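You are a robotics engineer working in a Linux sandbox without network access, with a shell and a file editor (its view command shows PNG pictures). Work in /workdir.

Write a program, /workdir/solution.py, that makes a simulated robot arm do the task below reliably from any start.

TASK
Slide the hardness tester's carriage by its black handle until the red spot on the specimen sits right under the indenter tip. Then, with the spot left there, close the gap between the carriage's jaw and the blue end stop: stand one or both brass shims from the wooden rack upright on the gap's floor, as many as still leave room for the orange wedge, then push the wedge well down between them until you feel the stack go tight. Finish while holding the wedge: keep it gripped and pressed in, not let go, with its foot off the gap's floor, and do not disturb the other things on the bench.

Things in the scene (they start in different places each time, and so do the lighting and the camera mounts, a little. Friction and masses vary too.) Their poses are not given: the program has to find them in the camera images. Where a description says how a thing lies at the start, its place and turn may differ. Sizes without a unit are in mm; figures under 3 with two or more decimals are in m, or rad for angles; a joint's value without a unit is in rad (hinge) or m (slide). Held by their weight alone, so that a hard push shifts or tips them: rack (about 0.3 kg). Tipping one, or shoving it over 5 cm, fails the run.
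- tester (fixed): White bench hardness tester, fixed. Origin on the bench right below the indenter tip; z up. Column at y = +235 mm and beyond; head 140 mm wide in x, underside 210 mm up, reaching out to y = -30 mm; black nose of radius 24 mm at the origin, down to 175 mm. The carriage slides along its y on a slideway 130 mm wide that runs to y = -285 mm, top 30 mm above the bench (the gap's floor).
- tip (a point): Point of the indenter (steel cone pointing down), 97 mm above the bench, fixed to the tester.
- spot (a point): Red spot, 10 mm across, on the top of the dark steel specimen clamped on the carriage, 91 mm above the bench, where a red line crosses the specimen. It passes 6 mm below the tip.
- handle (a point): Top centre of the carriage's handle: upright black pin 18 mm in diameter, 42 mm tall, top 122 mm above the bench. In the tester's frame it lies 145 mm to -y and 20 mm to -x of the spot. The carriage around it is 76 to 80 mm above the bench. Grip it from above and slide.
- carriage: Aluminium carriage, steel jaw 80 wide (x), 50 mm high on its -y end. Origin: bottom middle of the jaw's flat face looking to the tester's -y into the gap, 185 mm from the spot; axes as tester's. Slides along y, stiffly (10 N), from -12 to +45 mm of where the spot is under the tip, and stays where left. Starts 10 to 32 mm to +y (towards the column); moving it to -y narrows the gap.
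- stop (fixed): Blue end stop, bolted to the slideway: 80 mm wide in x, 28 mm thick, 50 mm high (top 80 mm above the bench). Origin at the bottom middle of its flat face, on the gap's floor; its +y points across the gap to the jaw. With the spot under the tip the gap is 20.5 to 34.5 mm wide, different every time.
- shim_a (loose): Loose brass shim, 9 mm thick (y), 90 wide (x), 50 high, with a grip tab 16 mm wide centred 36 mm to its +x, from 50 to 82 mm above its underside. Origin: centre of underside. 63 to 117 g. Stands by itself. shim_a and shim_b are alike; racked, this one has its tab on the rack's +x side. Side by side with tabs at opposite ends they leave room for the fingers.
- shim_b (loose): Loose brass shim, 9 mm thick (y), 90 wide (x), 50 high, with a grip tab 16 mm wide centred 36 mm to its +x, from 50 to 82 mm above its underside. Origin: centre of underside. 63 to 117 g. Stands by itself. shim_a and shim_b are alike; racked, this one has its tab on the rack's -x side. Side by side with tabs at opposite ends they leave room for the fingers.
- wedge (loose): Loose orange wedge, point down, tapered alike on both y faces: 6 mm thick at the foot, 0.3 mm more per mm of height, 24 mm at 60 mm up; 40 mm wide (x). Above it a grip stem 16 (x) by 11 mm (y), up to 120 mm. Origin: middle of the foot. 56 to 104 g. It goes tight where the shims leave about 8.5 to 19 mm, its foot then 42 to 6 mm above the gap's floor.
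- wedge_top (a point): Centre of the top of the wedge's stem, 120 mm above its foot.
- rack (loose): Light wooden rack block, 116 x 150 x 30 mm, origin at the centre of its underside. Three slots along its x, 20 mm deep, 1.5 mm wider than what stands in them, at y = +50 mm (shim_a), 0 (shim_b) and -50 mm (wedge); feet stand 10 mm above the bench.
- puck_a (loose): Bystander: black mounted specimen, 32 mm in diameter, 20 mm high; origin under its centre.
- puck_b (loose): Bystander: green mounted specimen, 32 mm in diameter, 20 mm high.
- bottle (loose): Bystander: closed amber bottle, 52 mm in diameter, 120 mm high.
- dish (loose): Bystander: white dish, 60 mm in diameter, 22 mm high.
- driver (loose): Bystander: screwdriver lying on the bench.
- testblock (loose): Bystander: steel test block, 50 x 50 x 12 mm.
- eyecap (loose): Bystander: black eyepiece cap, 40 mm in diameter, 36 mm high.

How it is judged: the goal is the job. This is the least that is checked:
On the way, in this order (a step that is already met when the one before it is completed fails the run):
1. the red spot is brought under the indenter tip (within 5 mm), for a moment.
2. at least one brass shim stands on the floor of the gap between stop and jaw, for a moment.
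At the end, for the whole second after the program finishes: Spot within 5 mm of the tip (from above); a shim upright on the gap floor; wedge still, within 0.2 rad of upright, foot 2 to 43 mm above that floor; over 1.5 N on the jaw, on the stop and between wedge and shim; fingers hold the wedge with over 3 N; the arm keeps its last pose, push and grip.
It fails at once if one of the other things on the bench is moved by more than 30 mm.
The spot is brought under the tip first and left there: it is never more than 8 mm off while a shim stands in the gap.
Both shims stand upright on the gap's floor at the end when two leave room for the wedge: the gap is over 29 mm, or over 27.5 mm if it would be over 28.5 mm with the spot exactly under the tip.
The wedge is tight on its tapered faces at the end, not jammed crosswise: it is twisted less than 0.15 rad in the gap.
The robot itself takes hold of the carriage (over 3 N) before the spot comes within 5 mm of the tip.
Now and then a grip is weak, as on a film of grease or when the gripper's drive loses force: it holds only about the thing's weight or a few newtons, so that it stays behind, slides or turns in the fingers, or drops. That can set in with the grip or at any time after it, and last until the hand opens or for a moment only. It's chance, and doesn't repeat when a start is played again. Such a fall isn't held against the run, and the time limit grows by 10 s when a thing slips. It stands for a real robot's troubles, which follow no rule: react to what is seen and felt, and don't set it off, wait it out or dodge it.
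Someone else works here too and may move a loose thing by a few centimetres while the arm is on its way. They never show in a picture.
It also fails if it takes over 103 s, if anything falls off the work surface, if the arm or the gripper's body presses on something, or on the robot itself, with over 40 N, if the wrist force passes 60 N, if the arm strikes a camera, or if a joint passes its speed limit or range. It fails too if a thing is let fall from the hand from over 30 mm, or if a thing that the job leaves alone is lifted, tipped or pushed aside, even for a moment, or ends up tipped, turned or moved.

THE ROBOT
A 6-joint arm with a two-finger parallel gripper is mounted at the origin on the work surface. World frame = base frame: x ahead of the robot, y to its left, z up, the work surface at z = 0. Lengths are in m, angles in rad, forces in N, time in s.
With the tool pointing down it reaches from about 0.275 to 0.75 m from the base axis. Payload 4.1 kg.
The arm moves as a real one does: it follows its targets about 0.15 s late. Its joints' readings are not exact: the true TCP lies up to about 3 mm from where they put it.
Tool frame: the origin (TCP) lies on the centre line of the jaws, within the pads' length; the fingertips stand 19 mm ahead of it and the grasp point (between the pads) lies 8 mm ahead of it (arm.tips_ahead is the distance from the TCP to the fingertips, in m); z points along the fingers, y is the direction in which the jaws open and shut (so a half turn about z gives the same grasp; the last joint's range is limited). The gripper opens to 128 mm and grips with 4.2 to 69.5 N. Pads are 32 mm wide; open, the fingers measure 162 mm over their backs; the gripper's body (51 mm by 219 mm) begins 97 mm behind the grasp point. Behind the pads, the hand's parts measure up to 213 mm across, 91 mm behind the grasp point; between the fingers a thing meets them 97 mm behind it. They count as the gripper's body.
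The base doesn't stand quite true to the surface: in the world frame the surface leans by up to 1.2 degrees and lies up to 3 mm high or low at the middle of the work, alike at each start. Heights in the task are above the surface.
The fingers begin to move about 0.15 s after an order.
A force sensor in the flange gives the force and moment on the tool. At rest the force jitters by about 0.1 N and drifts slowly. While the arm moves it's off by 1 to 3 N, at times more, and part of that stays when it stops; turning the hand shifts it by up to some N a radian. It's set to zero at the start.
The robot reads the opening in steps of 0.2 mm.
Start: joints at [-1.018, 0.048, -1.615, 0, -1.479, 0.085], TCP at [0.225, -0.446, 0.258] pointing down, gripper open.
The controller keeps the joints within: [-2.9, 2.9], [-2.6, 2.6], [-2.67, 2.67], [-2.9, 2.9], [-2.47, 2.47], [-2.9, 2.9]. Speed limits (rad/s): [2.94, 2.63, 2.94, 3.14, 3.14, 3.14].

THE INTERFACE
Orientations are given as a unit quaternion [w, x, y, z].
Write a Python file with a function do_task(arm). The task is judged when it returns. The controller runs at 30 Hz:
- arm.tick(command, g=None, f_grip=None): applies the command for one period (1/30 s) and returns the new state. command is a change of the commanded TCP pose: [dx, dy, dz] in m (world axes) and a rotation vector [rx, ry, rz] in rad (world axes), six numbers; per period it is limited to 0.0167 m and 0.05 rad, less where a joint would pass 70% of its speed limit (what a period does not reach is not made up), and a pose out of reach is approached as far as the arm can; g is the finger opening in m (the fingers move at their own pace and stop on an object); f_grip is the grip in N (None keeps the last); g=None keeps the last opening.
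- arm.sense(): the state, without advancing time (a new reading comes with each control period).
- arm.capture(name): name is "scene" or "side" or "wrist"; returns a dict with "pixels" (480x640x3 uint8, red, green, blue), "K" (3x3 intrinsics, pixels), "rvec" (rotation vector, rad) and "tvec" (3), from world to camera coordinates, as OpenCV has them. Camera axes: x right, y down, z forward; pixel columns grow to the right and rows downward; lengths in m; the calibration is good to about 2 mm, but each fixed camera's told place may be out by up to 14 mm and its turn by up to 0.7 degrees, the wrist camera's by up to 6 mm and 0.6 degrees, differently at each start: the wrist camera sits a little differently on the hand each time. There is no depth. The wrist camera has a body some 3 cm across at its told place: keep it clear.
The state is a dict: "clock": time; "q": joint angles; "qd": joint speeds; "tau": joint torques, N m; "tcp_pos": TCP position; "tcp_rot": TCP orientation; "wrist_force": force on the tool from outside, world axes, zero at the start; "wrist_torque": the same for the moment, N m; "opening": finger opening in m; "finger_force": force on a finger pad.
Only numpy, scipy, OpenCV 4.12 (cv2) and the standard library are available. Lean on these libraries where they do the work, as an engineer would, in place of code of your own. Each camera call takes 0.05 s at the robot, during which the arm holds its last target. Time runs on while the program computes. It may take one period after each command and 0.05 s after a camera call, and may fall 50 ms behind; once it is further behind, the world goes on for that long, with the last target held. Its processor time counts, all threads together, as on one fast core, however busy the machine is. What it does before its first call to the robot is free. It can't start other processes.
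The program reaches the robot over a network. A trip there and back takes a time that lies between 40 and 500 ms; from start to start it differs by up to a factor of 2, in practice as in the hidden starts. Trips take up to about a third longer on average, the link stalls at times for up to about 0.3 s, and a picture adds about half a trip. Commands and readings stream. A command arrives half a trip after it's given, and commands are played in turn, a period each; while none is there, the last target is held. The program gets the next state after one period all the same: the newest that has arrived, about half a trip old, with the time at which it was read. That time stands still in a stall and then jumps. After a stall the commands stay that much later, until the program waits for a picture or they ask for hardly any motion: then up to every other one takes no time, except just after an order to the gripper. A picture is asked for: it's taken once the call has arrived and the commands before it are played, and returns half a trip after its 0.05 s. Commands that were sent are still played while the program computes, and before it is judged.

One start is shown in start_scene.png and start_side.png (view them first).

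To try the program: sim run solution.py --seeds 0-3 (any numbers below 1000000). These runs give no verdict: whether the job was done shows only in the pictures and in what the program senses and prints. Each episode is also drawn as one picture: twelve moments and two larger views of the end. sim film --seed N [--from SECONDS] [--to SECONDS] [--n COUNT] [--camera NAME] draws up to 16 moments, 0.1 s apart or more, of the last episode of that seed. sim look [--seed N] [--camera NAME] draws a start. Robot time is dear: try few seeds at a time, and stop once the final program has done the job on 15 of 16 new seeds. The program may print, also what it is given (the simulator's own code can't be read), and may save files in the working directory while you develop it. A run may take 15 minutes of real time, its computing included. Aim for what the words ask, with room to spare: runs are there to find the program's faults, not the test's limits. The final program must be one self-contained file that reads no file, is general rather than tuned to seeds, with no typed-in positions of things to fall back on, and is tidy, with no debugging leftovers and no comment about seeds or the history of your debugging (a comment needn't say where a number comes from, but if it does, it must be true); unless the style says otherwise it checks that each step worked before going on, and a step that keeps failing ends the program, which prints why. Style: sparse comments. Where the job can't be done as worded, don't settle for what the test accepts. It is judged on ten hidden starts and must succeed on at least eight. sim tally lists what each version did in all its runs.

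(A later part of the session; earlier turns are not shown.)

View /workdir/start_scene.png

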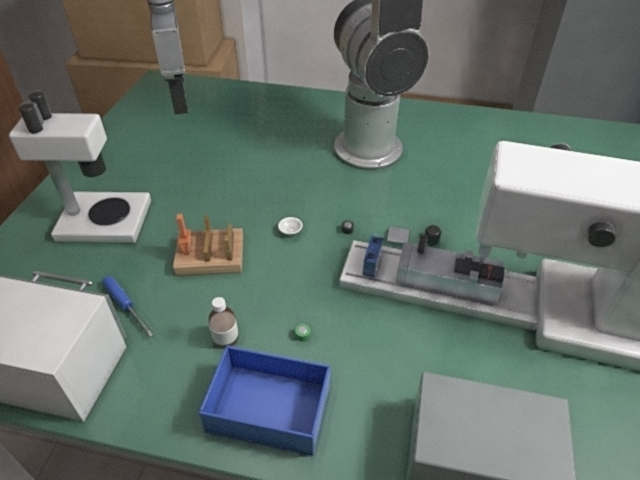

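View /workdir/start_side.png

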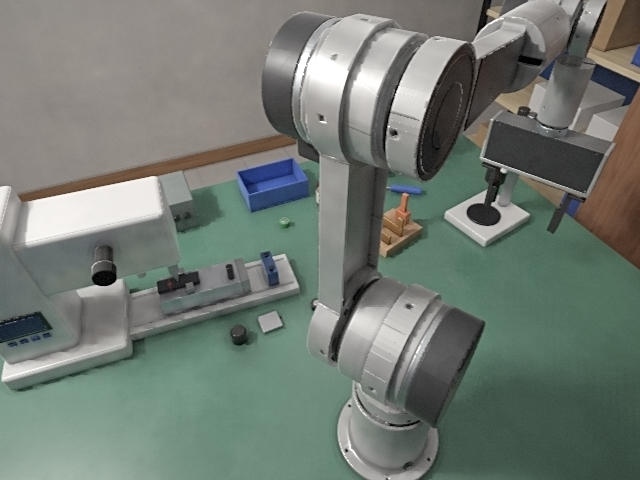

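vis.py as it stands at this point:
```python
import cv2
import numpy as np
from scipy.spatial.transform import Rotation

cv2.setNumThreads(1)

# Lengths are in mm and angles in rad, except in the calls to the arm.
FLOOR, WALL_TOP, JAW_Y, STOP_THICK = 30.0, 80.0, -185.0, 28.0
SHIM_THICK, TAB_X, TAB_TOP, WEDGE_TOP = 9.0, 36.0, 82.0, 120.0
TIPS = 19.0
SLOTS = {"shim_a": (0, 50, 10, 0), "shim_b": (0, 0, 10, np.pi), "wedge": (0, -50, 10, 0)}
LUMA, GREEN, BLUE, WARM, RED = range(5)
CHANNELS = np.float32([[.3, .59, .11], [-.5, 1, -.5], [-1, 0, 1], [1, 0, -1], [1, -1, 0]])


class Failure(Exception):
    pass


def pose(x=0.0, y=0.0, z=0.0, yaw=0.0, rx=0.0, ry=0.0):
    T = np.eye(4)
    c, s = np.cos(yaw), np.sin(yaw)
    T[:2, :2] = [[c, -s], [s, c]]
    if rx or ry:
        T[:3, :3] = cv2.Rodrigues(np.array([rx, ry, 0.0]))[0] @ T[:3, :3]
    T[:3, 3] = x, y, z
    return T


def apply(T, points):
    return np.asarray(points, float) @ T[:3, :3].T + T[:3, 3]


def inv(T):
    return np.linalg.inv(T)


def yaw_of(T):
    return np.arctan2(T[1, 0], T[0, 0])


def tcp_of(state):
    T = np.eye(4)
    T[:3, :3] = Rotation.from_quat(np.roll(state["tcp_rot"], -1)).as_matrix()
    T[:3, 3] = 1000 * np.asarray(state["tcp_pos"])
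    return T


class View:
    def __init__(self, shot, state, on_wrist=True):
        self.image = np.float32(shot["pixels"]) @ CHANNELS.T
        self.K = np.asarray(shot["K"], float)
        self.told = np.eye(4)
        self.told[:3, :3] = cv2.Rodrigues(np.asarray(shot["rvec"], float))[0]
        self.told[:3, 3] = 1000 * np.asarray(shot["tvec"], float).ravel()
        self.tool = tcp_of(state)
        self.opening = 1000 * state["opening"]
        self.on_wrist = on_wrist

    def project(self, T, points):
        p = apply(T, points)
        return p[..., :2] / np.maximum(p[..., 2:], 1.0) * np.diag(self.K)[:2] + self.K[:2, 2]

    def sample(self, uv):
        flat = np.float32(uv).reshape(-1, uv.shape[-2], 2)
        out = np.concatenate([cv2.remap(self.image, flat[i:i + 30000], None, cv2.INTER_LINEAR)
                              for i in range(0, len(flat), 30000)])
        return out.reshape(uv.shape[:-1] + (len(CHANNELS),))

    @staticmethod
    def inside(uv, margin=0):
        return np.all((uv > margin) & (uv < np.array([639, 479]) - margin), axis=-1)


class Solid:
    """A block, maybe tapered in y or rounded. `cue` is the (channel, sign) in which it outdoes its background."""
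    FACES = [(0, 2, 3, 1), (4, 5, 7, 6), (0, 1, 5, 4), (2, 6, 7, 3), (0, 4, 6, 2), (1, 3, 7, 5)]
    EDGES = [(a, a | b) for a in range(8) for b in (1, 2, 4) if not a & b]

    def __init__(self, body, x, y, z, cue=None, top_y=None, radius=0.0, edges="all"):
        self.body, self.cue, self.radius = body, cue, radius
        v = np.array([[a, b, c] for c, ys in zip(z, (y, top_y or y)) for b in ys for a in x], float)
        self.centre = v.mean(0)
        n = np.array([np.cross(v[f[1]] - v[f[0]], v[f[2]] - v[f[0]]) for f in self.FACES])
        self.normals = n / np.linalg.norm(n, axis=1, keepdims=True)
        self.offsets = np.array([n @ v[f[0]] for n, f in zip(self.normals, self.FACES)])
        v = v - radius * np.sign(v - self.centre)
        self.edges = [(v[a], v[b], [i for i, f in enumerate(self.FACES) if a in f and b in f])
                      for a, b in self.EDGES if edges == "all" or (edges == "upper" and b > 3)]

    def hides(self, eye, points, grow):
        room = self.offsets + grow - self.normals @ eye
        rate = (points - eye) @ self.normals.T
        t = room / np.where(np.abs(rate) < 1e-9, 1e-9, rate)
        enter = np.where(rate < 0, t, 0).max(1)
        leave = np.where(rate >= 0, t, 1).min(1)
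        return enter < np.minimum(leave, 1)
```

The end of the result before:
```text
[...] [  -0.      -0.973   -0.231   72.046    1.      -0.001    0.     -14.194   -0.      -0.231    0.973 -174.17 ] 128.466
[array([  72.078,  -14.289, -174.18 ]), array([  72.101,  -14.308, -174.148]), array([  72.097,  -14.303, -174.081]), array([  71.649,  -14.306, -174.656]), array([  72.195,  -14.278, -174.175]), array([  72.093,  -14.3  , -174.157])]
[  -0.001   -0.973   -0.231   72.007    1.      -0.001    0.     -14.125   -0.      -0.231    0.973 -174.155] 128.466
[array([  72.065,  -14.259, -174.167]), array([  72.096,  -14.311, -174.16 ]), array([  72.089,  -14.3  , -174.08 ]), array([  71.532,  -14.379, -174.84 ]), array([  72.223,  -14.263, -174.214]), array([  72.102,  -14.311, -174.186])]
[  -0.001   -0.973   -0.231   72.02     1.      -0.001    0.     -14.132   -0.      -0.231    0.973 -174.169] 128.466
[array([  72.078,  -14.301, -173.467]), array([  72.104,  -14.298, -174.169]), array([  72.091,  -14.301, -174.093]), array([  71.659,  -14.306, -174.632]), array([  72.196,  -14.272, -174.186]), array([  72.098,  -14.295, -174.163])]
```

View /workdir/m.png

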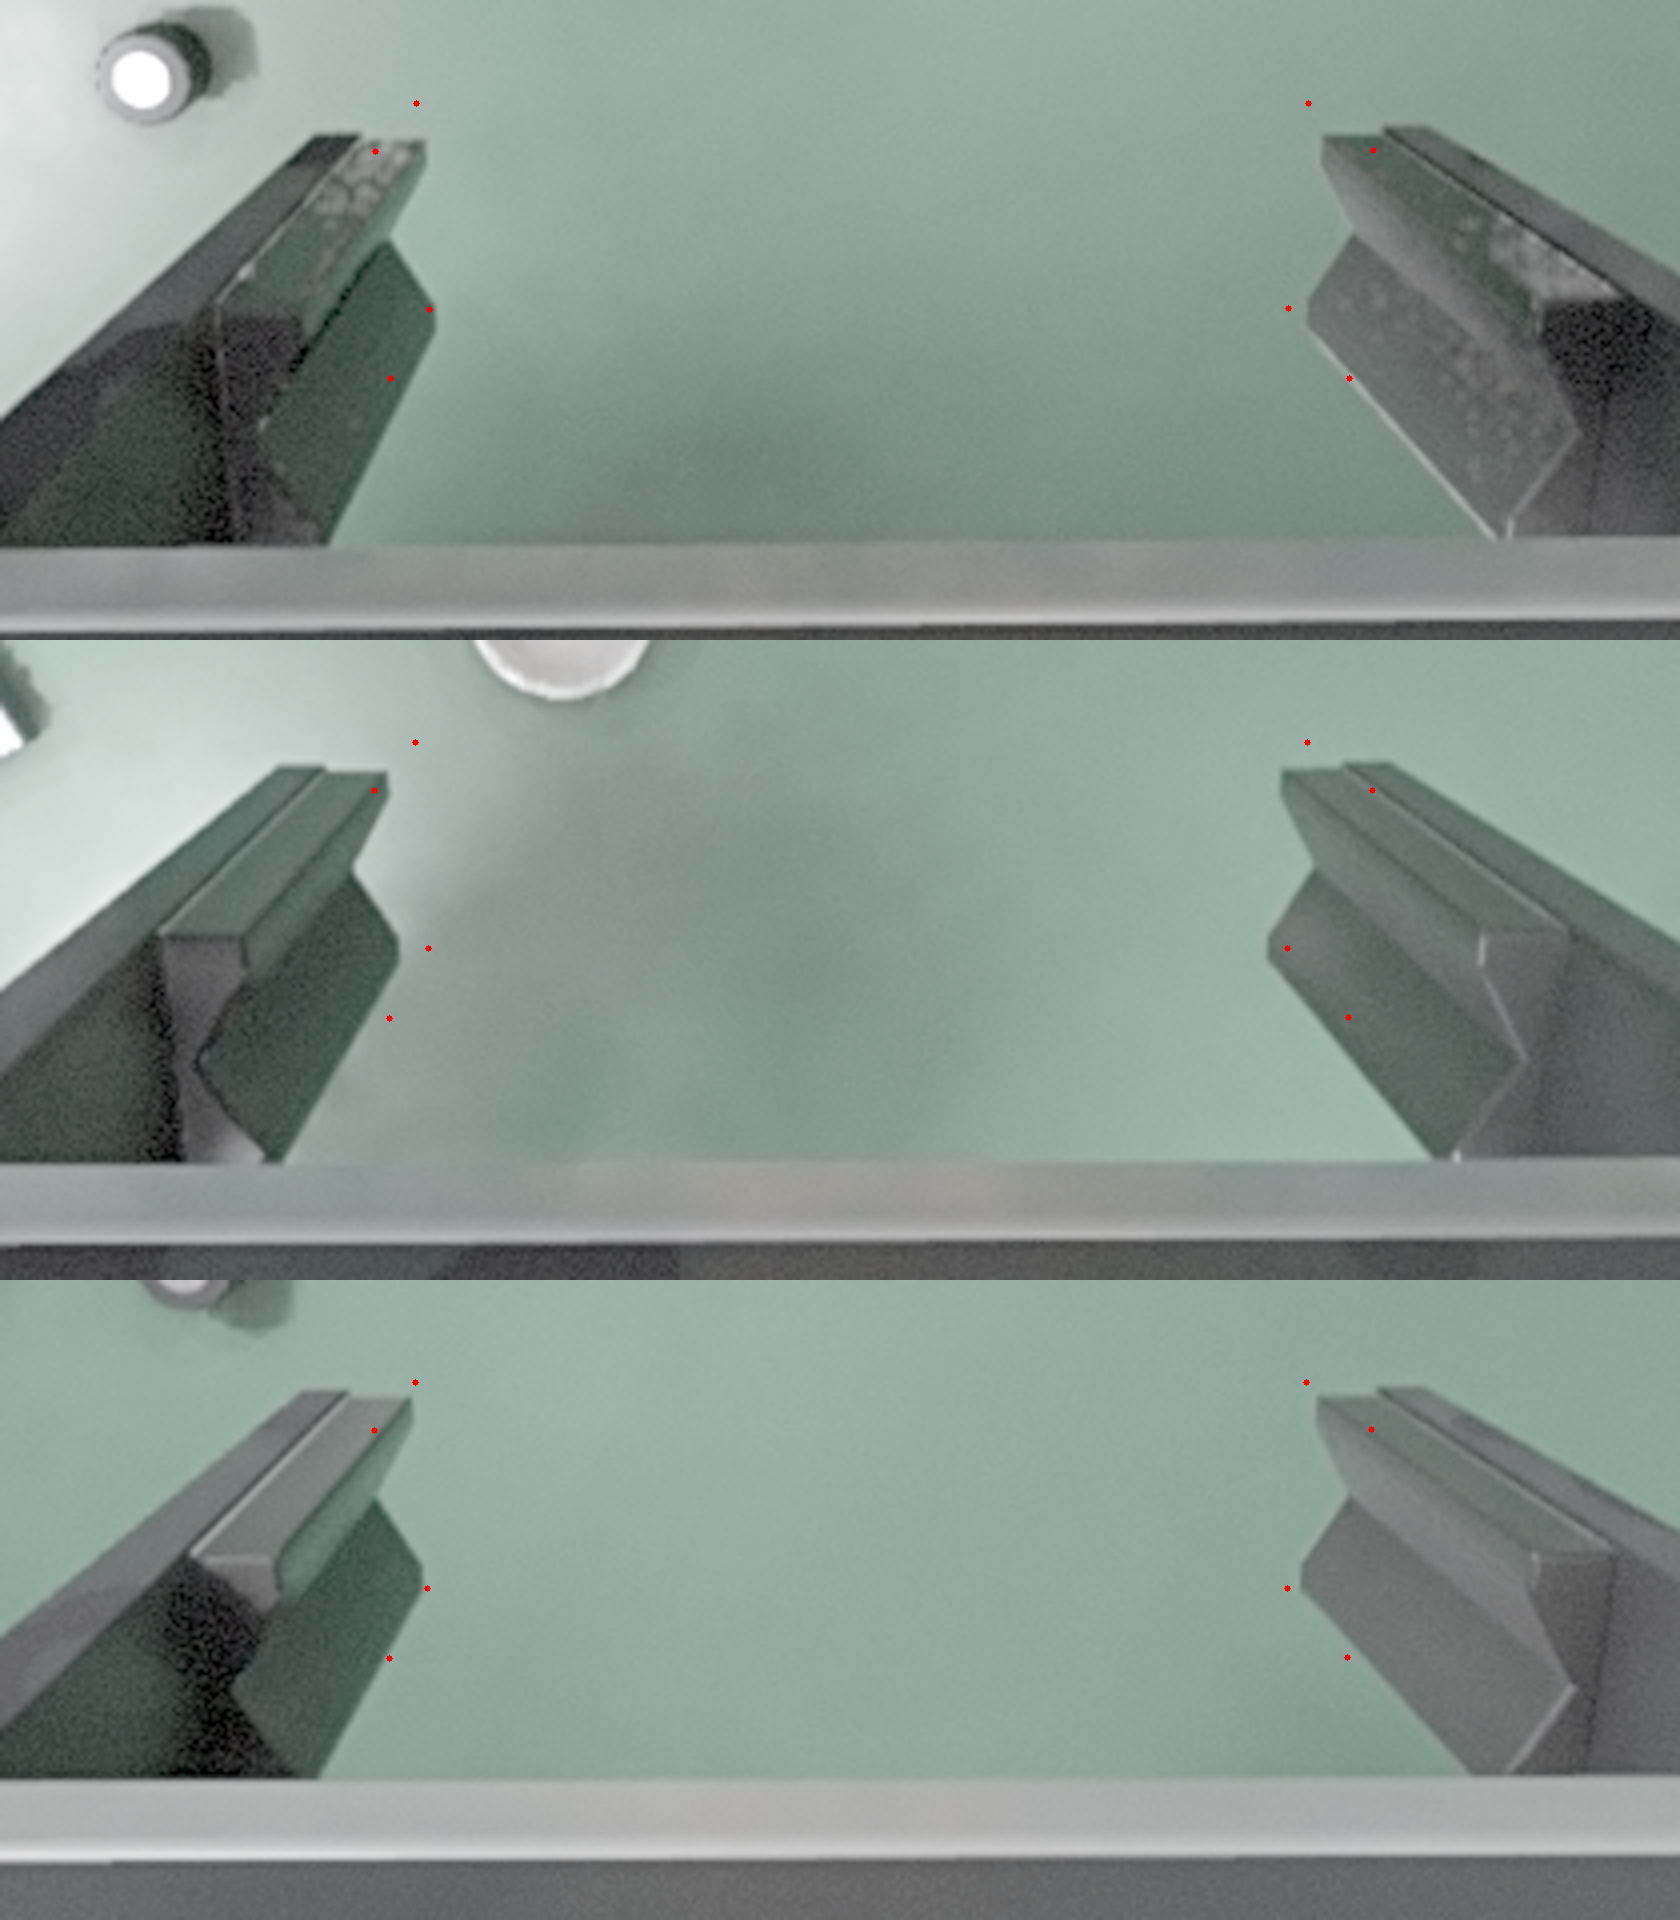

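```bash
cd /workdir; cat >> vis.py <<'E'


def shim_solids(name):
    return [Solid(name, (-45, 45), (-4.5, 4.5), (0, 50), (WARM, 1)),
            Solid(name, (28, 44), (-4.5, 4.5), (50, TAB_TOP), (WARM, 1), edges="upper")]


SOLIDS = [
    Solid("tester", (-65, 65), (-285, 120), (0, FLOOR), (GREEN, -1), radius=3),
    Solid("tester", (-24, 24), (-24, 24), (175, 210), edges=None),
    Solid("tester", (-11, 11), (-11, 11), (118, 175), edges=None),
    Solid("tester", (-70, 70), (-30, 300), (210, 340), edges=None),
    Solid("stop", (-40, 40), (-STOP_THICK, 0), (FLOOR, WALL_TOP), (BLUE, 1)),
    Solid("carriage", (-40, 40), (JAW_Y, JAW_Y + 20), (FLOOR, WALL_TOP), edges="upper"),
    Solid("carriage", (-40, 40), (JAW_Y + 20, 30), (FLOOR, 76), edges=None),
    Solid("carriage", (-17, 17), (-70, 30), (76, 91), (LUMA, -1), edges="upper"),
    Solid("carriage", (-28, -12), (-153, -137), (76, 122), edges=None),
    Solid("rack", (-58, 58), (-75, 75), (0, 30), (WARM, 1)),
    *shim_solids("shim_a"), *shim_solids("shim_b"),
    Solid("wedge", (-20, 20), (-3, 3), (0, 60), (RED, 1), top_y=(-12, 12)),
    Solid("wedge", (-8, 8), (-5.5, 5.5), (60, WEDGE_TOP), (RED, 1), edges="upper"),
]
for side, name in ((1, "left"), (-1, "right")):
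    SOLIDS.append(Solid(name, (-17, 17), sorted((-side, 18 * side)), (-90, TIPS + 2), edges=None))
SOLIDS.append(Solid("tool", (-28, 28), (-115, 115), (-150, -86), edges=None))
E
cat > est.py <<'E'
from vis import *
class Model:
    """Gaussian belief about the camera's mount and the scene, refined by fitting edges in pictures."""
    BLOCKS = {"camera": (3.5, 3.5, 3.5, .006, .006, .006), "shake": (.3, .3, .3, .0005, .0005, .0005),
              "bench": (3, .012, .012), "tester": (20, 20, .1), "stop": (6,), "carriage": (10,),
              "rack": (20, 20, 1, .1), "shim_a": (1, .7, .3, .01, .02, .005),
              "shim_b": (1, .7, .3, .01, .02, .005), "wedge": (1, 1.5, .3, .02, .04, .01)}

    def __init__(self):
        self.at, n = {}, 0
        for name, sigma in self.BLOCKS.items():
            self.at[name] = slice(n, n + len(sigma))
            n += len(sigma)
        self.scale = np.concatenate(list(self.BLOCKS.values()))
        self.x, self.P = np.zeros(n), np.diag(self.scale ** 2)
        self.parent = {name: ("rack", pose(*slot)) for name, slot in SLOTS.items()}
        self.reset("stop", [JAW_Y - 27.5])
        self.reset("carriage", [21])

    def __getitem__(self, name):
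        return self.x[self.at[name]].copy()

    def reset(self, name, value=None, sigma=None):
        i = self.at[name]
        if value is not None:
            self.x[i] = value
        self.P[i, :] = self.P[:, i] = 0
        self.P[i, i] = np.diag(np.square(self.BLOCKS[name] if sigma is None else sigma))

    def frame(self, name, view=None, x=None):
        x = self.x if x is None else x
        v = x[self.at[name]] if name in self.at else None
        if name == "tool":
            return view.tool
        if name in ("left", "right"):
            return view.tool @ pose(y=view.opening / (2 if name == "left" else -2))
        if name == "bench":
            return pose(500, 0, v[0], 0, v[1], v[2]) @ pose(-500)
        if name == "tester":
            return self.frame("bench", view, x) @ pose(v[0], v[1], 0, v[2])
        if name == "rack":
            return self.frame("bench", view, x) @ pose(*v)
        if name in ("stop", "carriage"):
            return self.frame("tester", view, x) @ pose(y=v[0])
        parent, seat = self.parent[name]
        return self.frame(parent, view, x) @ seat @ pose(*v)

    def to_camera(self, name, view, x=None):
        x = self.x if x is None else x
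        T = self.frame(name, view, x)
        if not view.on_wrist:
            return view.told @ T
        on_hand = name in ("tool", "left", "right") or self.parent.get(name, "-")[0] == "tool"
        return pose(*(x[self.at["camera"]] + (0 if on_hand else x[self.at["shake"]]))) @ view.told @ T

    def visible(self, view, body, points, to_camera):
        seen = view.inside(view.project(to_camera[body], points), 6)
        for solid in SOLIDS:
            back = inv(to_camera[solid.body])
            local = apply(back @ to_camera[body], points)
            seen &= ~solid.hides(back[:3, 3], local, -0.4 - solid.radius)
        return seen

    def outline(self, view, body, T, creases):
        """Rows of (point, direction, radius, channel, sign, inner point) along the edges of a body."""
        eye, rows = inv(T)[:3, 3], []
        lines = [(a, b, 0, cue, inner) for name, a, b, cue, inner in LINES if name == body]
        for solid in SOLIDS:
            if solid.body == body:
                front = solid.normals @ eye > solid.offsets
                for a, b, faces in solid.edges:
                    count = front[faces].sum()
                    if count == 1 and solid.cue:
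                        lines.append((a, b, solid.radius, solid.cue, solid.centre))
                    elif count and creases and not solid.radius:
                        lines.append((a, b, 0, (LUMA, 0), solid.centre))
        for k, (a, b, radius, cue, inner) in enumerate(lines):
            a, b = np.array(a, float), np.array(b, float)
            length = np.linalg.norm(np.subtract(*view.project(T, [a, b])))
            n = int(np.clip(length / 8, 1, 16))
            if length > 3:
                for t in (np.arange(n) + .5) / n:
                    rows.append([*(a + t * (b - a)), *(b - a) / np.linalg.norm(b - a), radius, *cue, *inner, k])
        return np.array(rows).reshape(-1, 13)

    def find_edges(self, view, body, to_camera, reach, fine):
        T = to_camera[body]
        rows = self.outline(view, body, T, fine)
        if body not in ("left", "right", "tool"):
            rows = rows[self.visible(view, body, rows[:, :3], to_camera)]
        if not len(rows):
            return None
        points, channel, sign = rows[:, :3], rows[:, 7].astype(int), rows[:, 8]
        uv = view.project(T, points)
        along = view.project(T, points + rows[:, 3:6]) - uv
        along /= np.linalg.norm(along, axis=1, keepdims=True)
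        normal = along[:, ::-1] * [1, -1]
        normal *= np.sign(np.sum(normal * (uv - view.project(T, rows[:, 9:12])), 1))[:, None]
        bulge = rows[:, 6] * view.K[0, 0] / apply(T, points)[:, 2]
        steps = np.arange(-reach - 1.5, reach + 1.6, 0.5)
        grid = uv[:, None] + normal[:, None] * (steps + bulge[:, None])[..., None]
        profile = np.mean([view.sample(grid + k * along[:, None]) for k in (-2, -.7, .7, 2)], 0)
        drop = profile[:, :-4] + profile[:, 1:-3] - profile[:, 3:-1] - profile[:, 4:]
        steps, i = steps[2:-2], np.arange(len(rows))
        cued = drop[i, :, channel] * sign[:, None]
        strength = np.linalg.norm(drop[..., :3], axis=2)
        score = np.where(sign[:, None] == 0, strength, cued)
        peak = (score[:, 1:-1] >= score[:, :-2]) & (score[:, 1:-1] > score[:, 2:])
        best = 1 + np.argmax(peak * score[:, 1:-1] * np.exp(-.5 * (steps[1:-1] / reach) ** 2), 1)
        a, b, c = score[i, best - 1], score[i, best], score[i, best + 1]
        ok = peak[i, best - 1] & (b > 6)
        shift = steps[best] + 0.25 * (a - c) / np.minimum(a - 2 * b + c, -1e-6)
        target = np.sum(normal * uv, 1) + shift
        self.dbg[body]=(rows[ok],uv[ok],normal[ok],shift[ok],bulge[ok],uv)
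        return points[ok], normal[ok], target[ok], np.clip(b[ok] / 20, 0, 1), len(rows)

    def fit(self, view, bodies, reaches=(8, 4, 2, 2)):
        """Returns, for each body, the share of its expected edges that were found where they belong."""
        self.reset("shake", 0)
        prior, information = self.x.copy(), inv(self.P)
        for reach in reaches:
            self.dbg={}
            to_camera = {name: self.to_camera(name, view) for name in {s.body for s in SOLIDS}}
            edges = {name: self.find_edges(view, name, to_camera, reach, reach <= 3) for name in bodies}
            edges = {name: e for name, e in edges.items() if e is not None}
            if not edges:
                return dict.fromkeys(bodies, 0.0)

            def misses(name, x):
                points, normal, target = edges[name][:3]
                return np.sum(normal * view.project(self.to_camera(name, view, x), points), 1) - target

            r = np.concatenate([misses(name, self.x) for name in edges])
            J = np.array([np.concatenate([misses(name, self.x + d) for name in edges]) - r
                          for d in np.diag(self.scale * 1e-3)]).T / (self.scale * 1e-3)
            quality = np.concatenate([e[3] for e in edges.values()])
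            step = np.zeros_like(self.x)
            for spread in reach * np.array([1, .5, .25, .25]):
                w = quality / (1 + ((r + J @ step) / spread) ** 2) / max(.8, reach / 3) ** 2
                H = information + J.T @ (w[:, None] * J)
                step = np.linalg.solve(H, information @ (prior - self.x) - J.T @ (w * r))
            self.x += step
        self.P = inv(H)
        return {name: np.sum(np.abs(misses(name, self.x)) < 1.2) / edges[name][4] if name in edges else 0.0
                for name in bodies}

    def search(self, view, name, probes, centre, span, turn, step):
        """Best (x, y, yaw) on the bench near `centre` for a thing whose probes say which colour is where."""
        colours = np.clip((view.image - [0, 4, 18, 15, 45]) / [255, 8, 20, 15, 20], 0, 1)
E
sed -i '/def search/,$d' est.py
cat >> vis.py <<'E'
LINES=[]
E
cat >> est.py <<'E'

def locate(view, T, probes, centre, span, turn, step, blind=None):
    """Best (x, y, yaw) in frame T near `centre` for a thing whose probes tell its colours, and the score."""
    points, channel, weight = probes[:, :3], probes[:, 3].astype(int), probes[:, 4]
    colours = np.clip((view.image - COLOUR_FROM) / COLOUR_RANGE, -1, 1)
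    if blind is not None:
        colours[blind] = 0
    colours[[0, -1]] = colours[:, [0, -1]] = 0
    offsets = np.arange(-span, span + .1, step)
    shifts = np.array([(centre[0] + a, centre[1] + b, 0) for a in offsets for b in offsets])
    best = (-np.inf, None)
    for yaw in centre[2] + np.arange(-turn, turn + 1e-6, step / 90):
        uv = view.project(T, shifts[:, None] + apply(pose(yaw=yaw), points))
        u, v = np.clip(np.rint(uv), 0, [639, 479]).astype(int).transpose(2, 0, 1)
        scores = colours[v, u, channel] @ weight / np.abs(weight).sum()
        if scores.max() > best[0]:
            best = scores.max(), np.array([*shifts[scores.argmax(), :2], yaw])
    return best

COLOUR_FROM, COLOUR_RANGE = np.float32([70, 8, 28, 22, 52]), np.float32([30, 6, 15, 12, 15])
def patch(xs, ys, z, channel, weight):
    return [(x, y, z, channel, weight / (len(xs) * len(ys))) for x in xs for y in ys]
ALONG = np.linspace(-270, -60, 8)
TESTER_PROBES = np.array(
    patch((-59, 59), ALONG, 30, GREEN, -2) + patch((-78, 78), ALONG, 15, GREEN, 2)
    + patch((-50, -20, 20, 50), (-279,), 30, GREEN, -1) + patch((-50, -20, 20, 50), (-296,), 15, GREEN, 1)
    + patch((-34, -10, 0, 10, 34), (-232, -220), 78, BLUE, 2) + patch((-55, 55), (-232, -220), 30, BLUE, -1))
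RACK_PROBES = np.array(
    patch((-53, 53), np.linspace(-70, 70, 7), 30, WARM, 1) + patch(np.linspace(-50, 50, 5), (-70, 70), 30, WARM, 1)
    + patch((-68, 68), np.linspace(-70, 70, 7), 15, WARM, -1) + patch(np.linspace(-50, 50, 5), (-85, 85), 15, WARM, -1)
    + patch((-14, 0, 14), (-56, -44), 68, RED, .7) + patch((-14, 0, 14), (44, 56), 68, RED, -.3))

def blobs(view, channel, level, z):
    """Where the patches of a colour lie within the arm's reach, if they are at height z."""
    mask = np.uint8(cv2.blur(view.image[..., channel], (3, 3)) > level)
    _, _, stats, centres = cv2.connectedComponentsWithStats(mask)
    back, found = inv(view.told), []
    for area, uv in sorted(zip(stats[1:, 4], centres[1:].tolist()), reverse=True):
        ray = back[:3, :3] @ inv(view.K) @ [*uv, 1]
        p = back[:3, 3] + ray * (z - back[2, 3]) / ray[2]
        if 25 < area < 2500 and 250 < np.hypot(*p[:2]) < 780:
            found.append(p[:2])
    return found[:5]

def rough_pose(view, channel, level, probes, anchor):
    """Tries every turn of a thing about each patch of its telltale colour."""
    best=(-np.inf,None)
    for p in blobs(view, channel, level, anchor[2]):
        shifted = probes - [*anchor[:2], 0, 0, 0]
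        score, found = locate(view, view.told, shifted, (*p, 0), 12, np.pi, 6)
        if score > best[0]:
            best = score, np.array([*apply(pose(*found[:2], 0, found[2]), -np.array(anchor))[:2], found[2]])
    return best
E
cat > fit1.py <<'E'
import pickle,glob,time,sys
from est import *
np.set_printoptions(precision=3,suppress=True,linewidth=160)
def draw(m,c,k=3):
    im=cv2.resize(c['pixels'][:380,:,::-1],None,fx=k,fy=k,interpolation=cv2.INTER_CUBIC)
    for b,(rows,uv,n,sh,bu,al) in m.dbg.items():
        for p in al: cv2.circle(im,tuple(np.int32((p+.5)*k)),1,(255,0,0),-1)
        for p,s in zip(uv+n*(sh+bu)[:,None],sh): cv2.circle(im,tuple(np.int32((p+.5)*k)),2,(0,255,255) if abs(s)<.7 else (0,0,255),-1)
    return im
if __name__=='__main__':
  for j,f in enumerate(['d/ex0.pkl']+sorted(glob.glob('d/ex1*.pkl'))):
    D=pickle.load(open(f,'rb')); D=D[0] if 'ex0' in f else D
    t=time.process_time()
    v=View(*D[0][1:],False)
    a=rough_pose(v,BLUE,25,TESTER_PROBES,(0,-226,65)); b=rough_pose(v,RED,55,RACK_PROBES,(0,-50,75))
    print(f,a,b,time.process_time()-t)
    m=Model(); m.reset('tester',a[1]); m.reset('rack',[*b[1][:2],0,b[1][2]])
    W=[(c,s) for n,c,s in D[3:] if n=='wrist']
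    V=[View(c,s) for c,s in W]
    v=V[2]; a=locate(v,m.to_camera('bench',v),TESTER_PROBES,a[1],40,.1,4); m.reset('tester',a[1])
    v=V[0]; b=locate(v,m.to_camera('bench',v),RACK_PROBES,b[1],40,.2,4); m.reset('rack',[*b[1][:2],0,b[1][2]])
    print(a,b)
    m.fit(V[0],['rack'],(10,6,4))
    m.fit(V[2],['tester','stop'],(12,8,4))
    for rep in range(2):
      if rep:
        x=m.x.copy(); m=Model(); m.x[18:]=x[18:];m.x[15:18]=x[15:18]; m.x[:]=x
      for i,v in enumerate(V):
        t=time.process_time()
        q=m.fit(v,['tester','stop','rack','shim_a','shim_b','wedge'],(6,3,2,2) if not rep else (3,2,2))
        if rep:
            print(i,{k:round(float(x),2) for k,x in q.items()},m['shake'],round(time.process_time()-t,2))
            cv2.imwrite(f'd/v{j}_{i}.png',draw(m,W[i][0]))
    for k in m.at: print(k,m[k],np.sqrt(np.diag(m.P))[m.at[k]])
    pickle.dump(m,open(f'd/m{j}.p','wb'))
E
python3 fit1.py
```

```text
d/ex0.pkl (np.float64(0.5818055572609107), array([444.257, 246.252,  -0.142])) (np.float64(0.5697777795507796), array([ 429.932, -252.28 ,   -0.142])) 0.07519466800000019
(np.float64(0.8414351844953166), array([452.257, 250.252,  -0.153])) (np.float64(0.984444445371628), array([ 445.932, -252.28 ,   -0.164]))
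0 {'tester': 0.41, 'stop': 0.95, 'rack': 1.0, 'shim_a': 0.84, 'shim_b': 0.93, 'wedge': 0.86} [-0.001 -0.002  0.006  0.    -0.     0.   ] 0.13
1 {'tester': 0.0, 'stop': 0.91, 'rack': 1.0, 'shim_a': 0.81, 'shim_b': 0.94, 'wedge': 0.84} [ 0.04  -0.009  0.031 -0.     0.     0.   ] 0.14
2 {'tester': 0.5, 'stop': 0.86, 'rack': 1.0, 'shim_a': 0.89, 'shim_b': 0.89, 'wedge': 0.82} [ 0.297  0.069  0.057  0.    -0.     0.   ] 0.14
3 {'tester': 0.55, 'stop': 0.82, 'rack': 1.0, 'shim_a': 0.65, 'shim_b': 0.82, 'wedge': 0.0} [ 0.144 -0.017  0.044  0.    -0.     0.   ] 0.12
4 {'tester': 0.31, 'stop': 0.36, 'rack': 0.71, 'shim_a': 0.0, 'shim_b': 0.0, 'wedge': 0.0} [ 0.003 -0.019  0.079  0.    -0.     0.   ] 0.08
camera [ 1.126 -2.848 -1.831 -0.007 -0.003 -0.015] [0.803 1.086 2.262 0.002 0.003 0.002]
shake [ 0.003 -0.019  0.079  0.    -0.     0.   ] [0.299 0.299 0.286 0.    0.    0.   ]
bench [ 1.124 -0.011  0.003] [2.293 0.003 0.004]
tester [444.965 242.378  -0.115] [0.862 0.482 0.003]
stop [-206.292] [0.363]
carriage [21.] [10.]
rack [ 440.707 -257.825    1.102   -0.144] [0.489 0.401 0.671 0.002]
shim_a [ 0.004  0.105 -0.545 -0.001 -0.001 -0.001] [0.369 0.419 0.234 0.004 0.008 0.004]
shim_b [-0.372 -0.136 -0.774 -0.002  0.003 -0.   ] [0.354 0.397 0.232 0.004 0.007 0.004]
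wedge [-0.148  0.352 -0.091  0.001 -0.003 -0.001] [0.359 0.476 0.272 0.011 0.006 0.005]
d/ex1_0.pkl (np.float64(0.5764814828832944), array([437.326, 301.453,   0.125])) (-inf, None) 0.02816366200000031
Traceback (most recent call last):
  File "/workdir/fit1.py", line 17, in <module>
    m=Model(); m.reset('tester',a[1]); m.reset('rack',[*b[1][:2],0,b[1][2]])
                                                        ~~~~^^^^
TypeError: 'NoneType' object is not subscriptable
```

```bash
cd /workdir; python3 -c "
import cv2,numpy as np,pickle,glob
cv2.imwrite('m.png',np.vstack([cv2.imread('d/v0_2.png')[300:900],cv2.imread('d/v0_3.png')[300:1000]]))
for f in ['pics/look_%d.png'%i for i in range(1,7)]:
  im=cv2.imread(f).astype('f4')[170:320,150:290]; r=cv2.blur(im[...,2]-im[...,1],(3,3)); print([(r>t).sum() for t in (30,35,40,45,50,55,60,70)])
"
```

View /workdir/m.png

```text
[np.int64(1400), np.int64(535), np.int64(241), np.int64(181), np.int64(122), np.int64(80), np.int64(44), np.int64(0)]
[np.int64(1061), np.int64(626), np.int64(243), np.int64(144), np.int64(76), np.int64(9), np.int64(0), np.int64(0)]
[np.int64(1968), np.int64(1336), np.int64(667), np.int64(352), np.int64(245), np.int64(195), np.int64(131), np.int64(44)]
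[np.int64(1723), np.int64(933), np.int64(425), np.int64(331), np.int64(275), np.int64(225), np.int64(162), np.int64(65)]
[np.int64(713), np.int64(246), np.int64(138), np.int64(69), np.int64(2), np.int64(0), np.int64(0), np.int64(0)]
[np.int64(1232), np.int64(435), np.int64(341), np.int64(275), np.int64(213), np.int64(152), np.int64(105), np.int64(12)]
```

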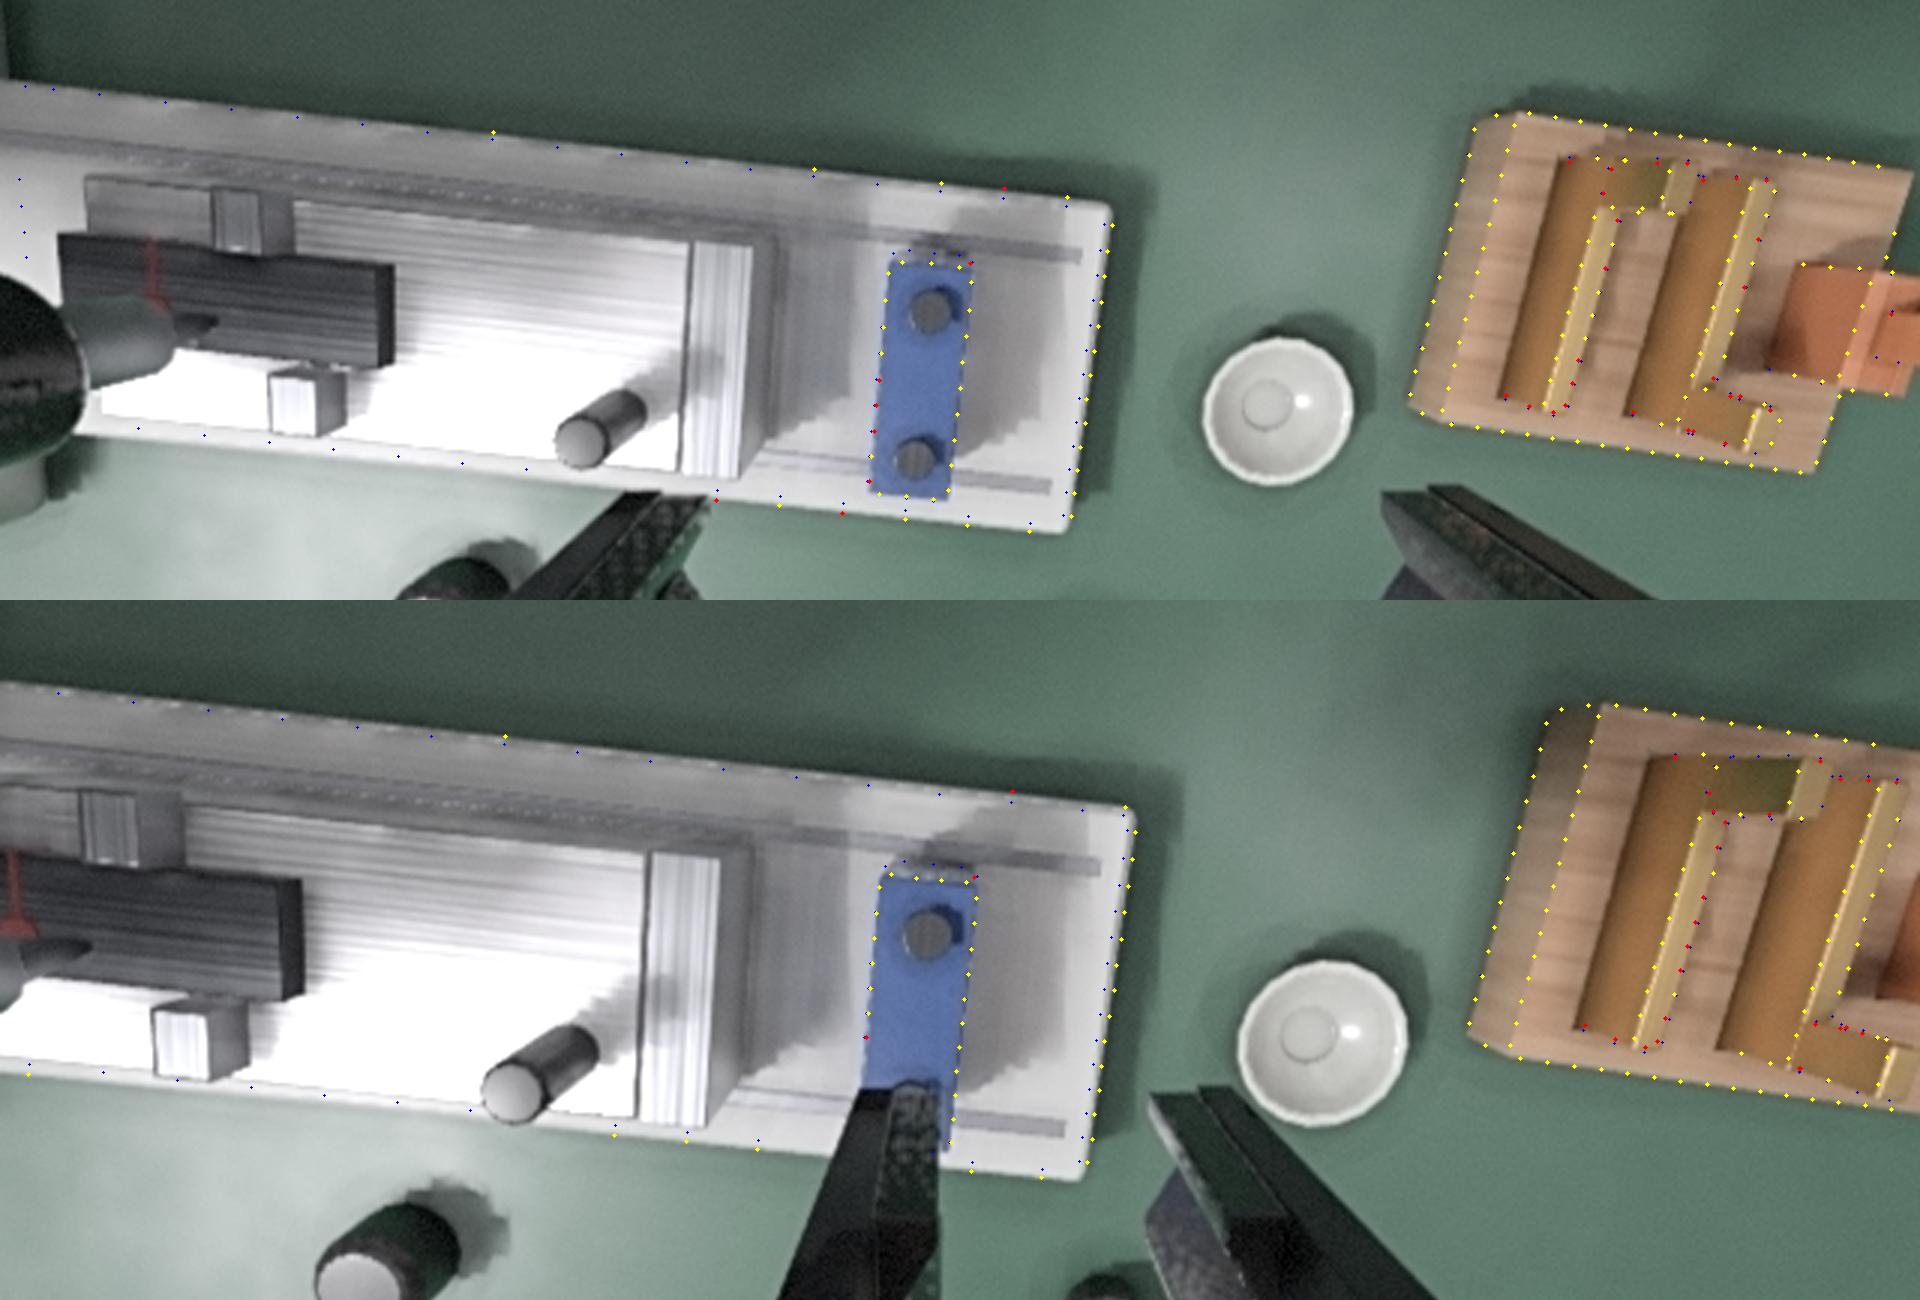

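```bash
cd /workdir; python3 - <<'E'
s=open('est.py').read()
a=s.index("        steps = np.arange(-reach - 1.5"); b=s.index("        peak = (score")
s=s[:a]+'''        steps = np.arange(-reach - 3.5, reach + 3.6, 0.5)
        grid = uv[:, None] + normal[:, None] * (steps + bulge[:, None])[..., None]
        profile = np.mean([view.sample(grid + k * along[:, None]) for k in (-2, -.7, .7, 2)], 0)
        steps, i = steps[6:-6], np.arange(len(rows))
        sharp = np.linalg.norm((profile[:, 5:-7] - profile[:, 7:-5])[..., :3], axis=2)
        broad = sum(profile[:, 6 - k:-6 - k] - np.roll(profile, -k, 1)[:, 6:-6] for k in (2, 4, 6)) / 3
        cued = broad[i, :, channel] * sign[:, None]
        score = np.where(sign[:, None] == 0, sharp, sharp * np.clip(cued / 5, 0, 1)) if fine else cued
'''+s[b:]
s=s.replace("(b > 6)","(b > 4)").replace("b[ok] / 20","b[ok] / 12")
s=s.replace("np.clip((view.image - COLOUR_FROM) / COLOUR_RANGE, -1, 1)","view.colours.copy()")
s=s.replace("COLOUR_FROM, COLOUR_RANGE = np.float32([70, 8, 28, 22, 52]), np.float32([30, 6, 15, 12, 15])\n","")
s=s.replace("def blobs(view, channel, level, z)","def blobs(view, channel, z)").replace("cv2.blur(view.image[..., channel], (3, 3)) > level","cv2.blur(view.colours[..., channel], (3, 3)) > 0")
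s=s.replace("25 < area < 2500","25 < area < 6000")
s=s.replace("channel, level, probes, anchor","channel, probes, anchor, span").replace("channel, level, anchor","channel, anchor").replace("(*p, 0), 12, np.pi, 6)","(*p, 0), span, np.pi, 6)")
open('est.py','w').write(s)
s=open('vis.py').read()
s=s.replace("        self.K =","""        tint = self.image / (self.image[..., :1] + 20)
        self.colours = np.clip((tint - TINT_FROM) / TINT_RANGE, -1, 1)
        self.K =""")
s=s.replace("\n\nclass Failure","""TINT_FROM, TINT_RANGE = np.float32([0, .04, .2, .17, .33]), np.float32([1, .04, .12, .1, .1])


class Failure""",1)
s=s.replace("(-285, 120)","(-285, 100)")
open('vis.py','w').write(s)
s=open('fit1.py').read()
s=s.replace("BLUE,25,TESTER_PROBES,(0,-226,65))","BLUE,TESTER_PROBES,(0,-226,65),12)").replace("RED,55,RACK_PROBES,(0,-50,75))","WARM,RACK_PROBES,(0,0,35),30)")
open('fit1.py','w').write(s)
E
python3 fit1.py
```

```text
d/ex0.pkl (np.float64(0.6818782968653573), array([436.895, 251.32 ,  -0.142])) (np.float64(0.5964080102670761), array([ 432.922, -250.066,   -0.142])) 0.12293378199999994
(np.float64(0.9346375014219019), array([452.895, 247.32 ,  -0.153])) (np.float64(0.9074658928314845), array([ 444.922, -250.066,   -0.119]))
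0 {'tester': 1.0, 'stop': 1.0, 'rack': 1.0, 'shim_a': 0.91, 'shim_b': 1.0, 'wedge': 0.95} [-0.001 -0.001  0.006  0.     0.     0.   ] 0.12
1 {'tester': 0.65, 'stop': 0.91, 'rack': 1.0, 'shim_a': 0.88, 'shim_b': 0.94, 'wedge': 0.86} [ 0.071  0.03  -0.003 -0.    -0.     0.   ] 0.1
2 {'tester': 0.87, 'stop': 0.93, 'rack': 1.0, 'shim_a': 0.89, 'shim_b': 0.89, 'wedge': 0.82} [ 0.582  0.143  0.08  -0.    -0.     0.001] 0.1
3 {'tester': 0.95, 'stop': 0.96, 'rack': 1.0, 'shim_a': 0.86, 'shim_b': 0.92, 'wedge': 0.0} [ 0.36   0.036  0.011 -0.    -0.     0.   ] 0.09
4 {'tester': 0.42, 'stop': 0.24, 'rack': 0.53, 'shim_a': 0.0, 'shim_b': 0.0, 'wedge': 0.0} [ 0.004  0.001  0.002 -0.    -0.     0.   ] 0.06
camera [ 1.557 -1.456 -0.755 -0.007  0.    -0.014] [0.722 1.112 2.247 0.001 0.003 0.002]
shake [ 0.004  0.001  0.002 -0.    -0.     0.   ] [0.299 0.299 0.286 0.    0.    0.   ]
bench [ 0.799 -0.013  0.008] [2.286 0.003 0.003]
tester [444.735 243.684  -0.112] [0.597 0.36  0.002]
stop [-206.896] [0.206]
carriage [21.] [10.]
rack [ 440.852 -257.685    0.255   -0.144] [0.446 0.348 0.61  0.002]
shim_a [ 0.249  0.446 -0.55   0.002  0.006 -0.002] [0.315 0.408 0.23  0.004 0.007 0.004]
shim_b [ 0.437 -0.179 -0.58  -0.001  0.    -0.   ] [0.291 0.378 0.227 0.004 0.007 0.004]
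wedge [-0.149  0.139 -0.099 -0.003 -0.002 -0.003] [0.365 0.446 0.273 0.01  0.005 0.005]
d/ex1_0.pkl (np.float64(0.6675617193389269), array([434.413, 301.815,   0.125])) (np.float64(0.6230224541255408), array([ 586.978, -242.186,   -0.208])) 0.06625125699999979
(np.float64(0.911903924246629), array([414.413, 309.815,   0.114])) (np.float64(0.5724031236625854), array([ 566.978, -234.186,   -0.23 ]))
0 {'tester': 1.0, 'stop': 1.0, 'rack': 1.0, 'shim_a': 0.93, 'shim_b': 0.74, 'wedge': 0.86} [-0.001 -0.001  0.005  0.     0.     0.   ] 0.1
1 {'tester': 1.0, 'stop': 1.0, 'rack': 1.0, 'shim_a': 0.87, 'shim_b': 0.49, 'wedge': 0.8} [ 0.097  0.091 -0.161  0.    -0.    -0.   ] 0.1
2 {'tester': 0.97, 'stop': 0.94, 'rack': 0.95, 'shim_a': 0.85, 'shim_b': 0.77, 'wedge': 0.82} [ 0.421  0.138  0.083 -0.    -0.     0.   ] 0.1
3 {'tester': 0.94, 'stop': 0.93, 'rack': 0.98, 'shim_a': 0.86, 'shim_b': 0.81, 'wedge': 0.0} [ 0.255  0.005 -0.036  0.    -0.     0.   ] 0.09
4 {'tester': 0.54, 'stop': 0.79, 'rack': 0.99, 'shim_a': 0.9, 'shim_b': 0.84, 'wedge': 0.9} [ 0.142  0.013 -0.023 -0.    -0.     0.   ] 0.1
5 {'tester': 0.86, 'stop': 1.0, 'rack': 0.98, 'shim_a': 0.25, 'shim_b': 0.0, 'wedge': 0.0} [ 0.035 -0.04   0.021  0.     0.     0.   ] 0.07
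6 {'tester': 0.86, 'stop': 1.0, 'rack': 0.95, 'shim_a': 0.0, 'shim_b': 0.0, 'wedge': 0.0} [ 0.028 -0.178  0.111 -0.     0.     0.   ] 0.07
camera [-2.545  1.624 -0.221 -0.006 -0.002 -0.006] [0.56  0.843 1.333 0.002 0.002 0.001]
shake [ 0.028 -0.178  0.111 -0.     0.     0.   ] [0.252 0.245 0.254 0.    0.    0.   ]
bench [ 0.149 -0.01   0.004] [1.402 0.002 0.003]
tester [419.624 304.234   0.11 ] [0.734 0.321 0.002]
stop [-213.53] [0.158]
carriage [21.] [10.]
rack [ 570.669 -241.915    0.383   -0.227] [0.399 0.27  0.588 0.002]
shim_a [ 0.265  0.356  0.041 -0.003  0.006  0.001] [0.276 0.354 0.227 0.003 0.007 0.004]
shim_b [-0.07  -0.558 -0.083 -0.005 -0.007 -0.   ] [0.251 0.384 0.226 0.004 0.007 0.004]
wedge [ 0.834 -0.381 -0.246  0.    -0.004 -0.008] [0.314 0.381 0.262 0.01  0.005 0.004]
d/ex1_1.pkl (np.float64(0.6768780148795082), array([436.664, 338.318,  -0.008])) (np.float64(0.7715815058776312), array([ 581.97 , -210.179,    0.192])) 0.0981319540000003
(np.float64(0.9028891487460997), array([416.664, 342.318,   0.025])) (np.float64(0.6134181281498502), array([ 569.97 , -210.179,    0.17 ]))
0 {'tester': 0.96, 'stop': 0.94, 'rack': 0.96, 'shim_a': 0.95, 'shim_b': 0.87, 'wedge': 0.91} [ 0.001 -0.     0.002  0.    -0.     0.   ] 0.11
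1 {'tester': 1.0, 'stop': 1.0, 'rack': 1.0, 'shim_a': 0.77, 'shim_b': 0.76, 'wedge': 0.93} [ 0.068  0.001 -0.212  0.    -0.    -0.   ] 0.1
2 {'tester': 0.97, 'stop': 0.86, 'rack': 1.0, 'shim_a': 0.89, 'shim_b': 0.95, 'wedge': 0.93} [ 0.284  0.073  0.029 -0.    -0.     0.001] 0.1
3 {'tester': 1.0, 'stop': 0.86, 'rack': 1.0, 'shim_a': 0.88, 'shim_b': 0.89, 'wedge': 0.75} [ 0.211 -0.014 -0.005 -0.    -0.     0.   ] 0.1
4 {'tester': 0.9, 'stop': 0.79, 'rack': 0.84, 'shim_a': 0.78, 'shim_b': 0.88, 'wedge': 0.78} [ 0.014 -0.073  0.078 -0.001 -0.     0.   ] 0.1
5 {'tester': 0.65, 'stop': 0.77, 'rack': 0.67, 'shim_a': 0.6, 'shim_b': 0.0, 'wedge': 0.0} [ 0.005 -0.046  0.153 -0.     0.     0.   ] 0.07
6 {'tester': 0.55, 'stop': 0.75, 'rack': 0.74, 'shim_a': 0.4, 'shim_b': 0.0, 'wedge': 0.0} [ 0.007 -0.115  0.251 -0.     0.     0.   ] 0.07
camera [ 0.237  3.801 -2.162 -0.004 -0.001 -0.011] [0.574 0.892 1.325 0.002 0.002 0.002]
shake [ 0.007 -0.115  0.251 -0.     0.     0.   ] [0.283 0.251 0.257 0.    0.    0.   ]
bench [-0.591 -0.009  0.003] [1.381 0.002 0.003]
tester [422.35  333.421   0.024] [0.815 0.365 0.002]
stop [-213.285] [0.172]
carriage [21.] [10.]
rack [ 571.361 -213.554    0.936    0.179] [0.439 0.298 0.6   0.002]
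shim_a [-0.104  0.4   -0.722 -0.002  0.007  0.006] [0.291 0.321 0.23  0.003 0.006 0.004]
shim_b [ 0.539 -0.316 -0.314 -0.005 -0.001 -0.006] [0.238 0.33  0.219 0.003 0.006 0.004]
wedge [ 0.093  0.049 -0.076  0.005 -0.005  0.002] [0.246 0.347 0.248 0.008 0.004 0.004]
d/ex1_2.pkl (np.float64(0.1538772230140037), array([476.458, 315.611,   0.192])) (np.float64(0.5351643430335182), array([ 629.293, -252.881,    0.058])) 0.1306254770000006
(np.float64(0.6634212868081198), array([484.458, 315.611,   0.092])) (np.float64(0.27990287542343145), array([ 637.293, -236.881,    0.036]))
0 {'tester': 0.92, 'stop': 0.98, 'rack': 1.0, 'shim_a': 0.0, 'shim_b': 0.0, 'wedge': 0.0} [-0.001 -0.005  0.018  0.     0.     0.   ] 0.06
1 {'tester': 0.92, 'stop': 1.0, 'rack': 0.98, 'shim_a': 0.87, 'shim_b': 0.64, 'wedge': 0.89} [ 0.066  0.088 -0.179  0.    -0.    -0.   ] 0.09
2 {'tester': 1.0, 'stop': 1.0, 'rack': 1.0, 'shim_a': 0.63, 'shim_b': 0.77, 'wedge': 0.88} [ 0.311  0.095  0.092 -0.    -0.     0.   ] 0.1
3 {'tester': 1.0, 'stop': 1.0, 'rack': 0.98, 'shim_a': 0.94, 'shim_b': 0.75, 'wedge': 0.0} [ 0.248 -0.036  0.024  0.     0.     0.   ] 0.09
4 {'tester': 0.86, 'stop': 1.0, 'rack': 0.97, 'shim_a': 0.52, 'shim_b': 0.83, 'wedge': 0.0} [ 0.085  0.035  0.038 -0.001 -0.     0.   ] 0.09
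5 {'tester': 1.0, 'stop': 1.0, 'rack': 0.95, 'shim_a': 0.33, 'shim_b': 0.0, 'wedge': 0.0} [ 0.007 -0.012  0.037  0.     0.     0.   ] 0.07
6 {'tester': 0.95, 'stop': 0.73, 'rack': 0.89, 'shim_a': 0.0, 'shim_b': 0.0, 'wedge': 0.0} [-0.019 -0.133  0.053 -0.     0.     0.   ] 0.06
camera [ 1.495 -2.813  4.151 -0.009 -0.001 -0.005] [0.607 0.919 1.361 0.002 0.002 0.002]
shake [-0.019 -0.133  0.053 -0.     0.     0.   ] [0.261 0.249 0.267 0.    0.    0.   ]
bench [-0.051 -0.003 -0.001] [1.399 0.002 0.003]
tester [526.447 317.072  -0.098] [0.777 0.275 0.002]
stop [-214.419] [0.155]
carriage [21.] [10.]
rack [ 634.807 -241.192    0.992    0.005] [0.424 0.359 0.648 0.002]
shim_a [ 0.514  0.561  0.212  0.001 -0.01   0.003] [0.338 0.554 0.265 0.007 0.012 0.005]
shim_b [-0.514  0.033 -0.131 -0.    -0.003 -0.002] [0.303 0.43  0.268 0.007 0.008 0.004]
wedge [-0.079 -0.91   0.025 -0.017 -0.016  0.011] [0.493 0.888 0.294 0.014 0.014 0.007]
```

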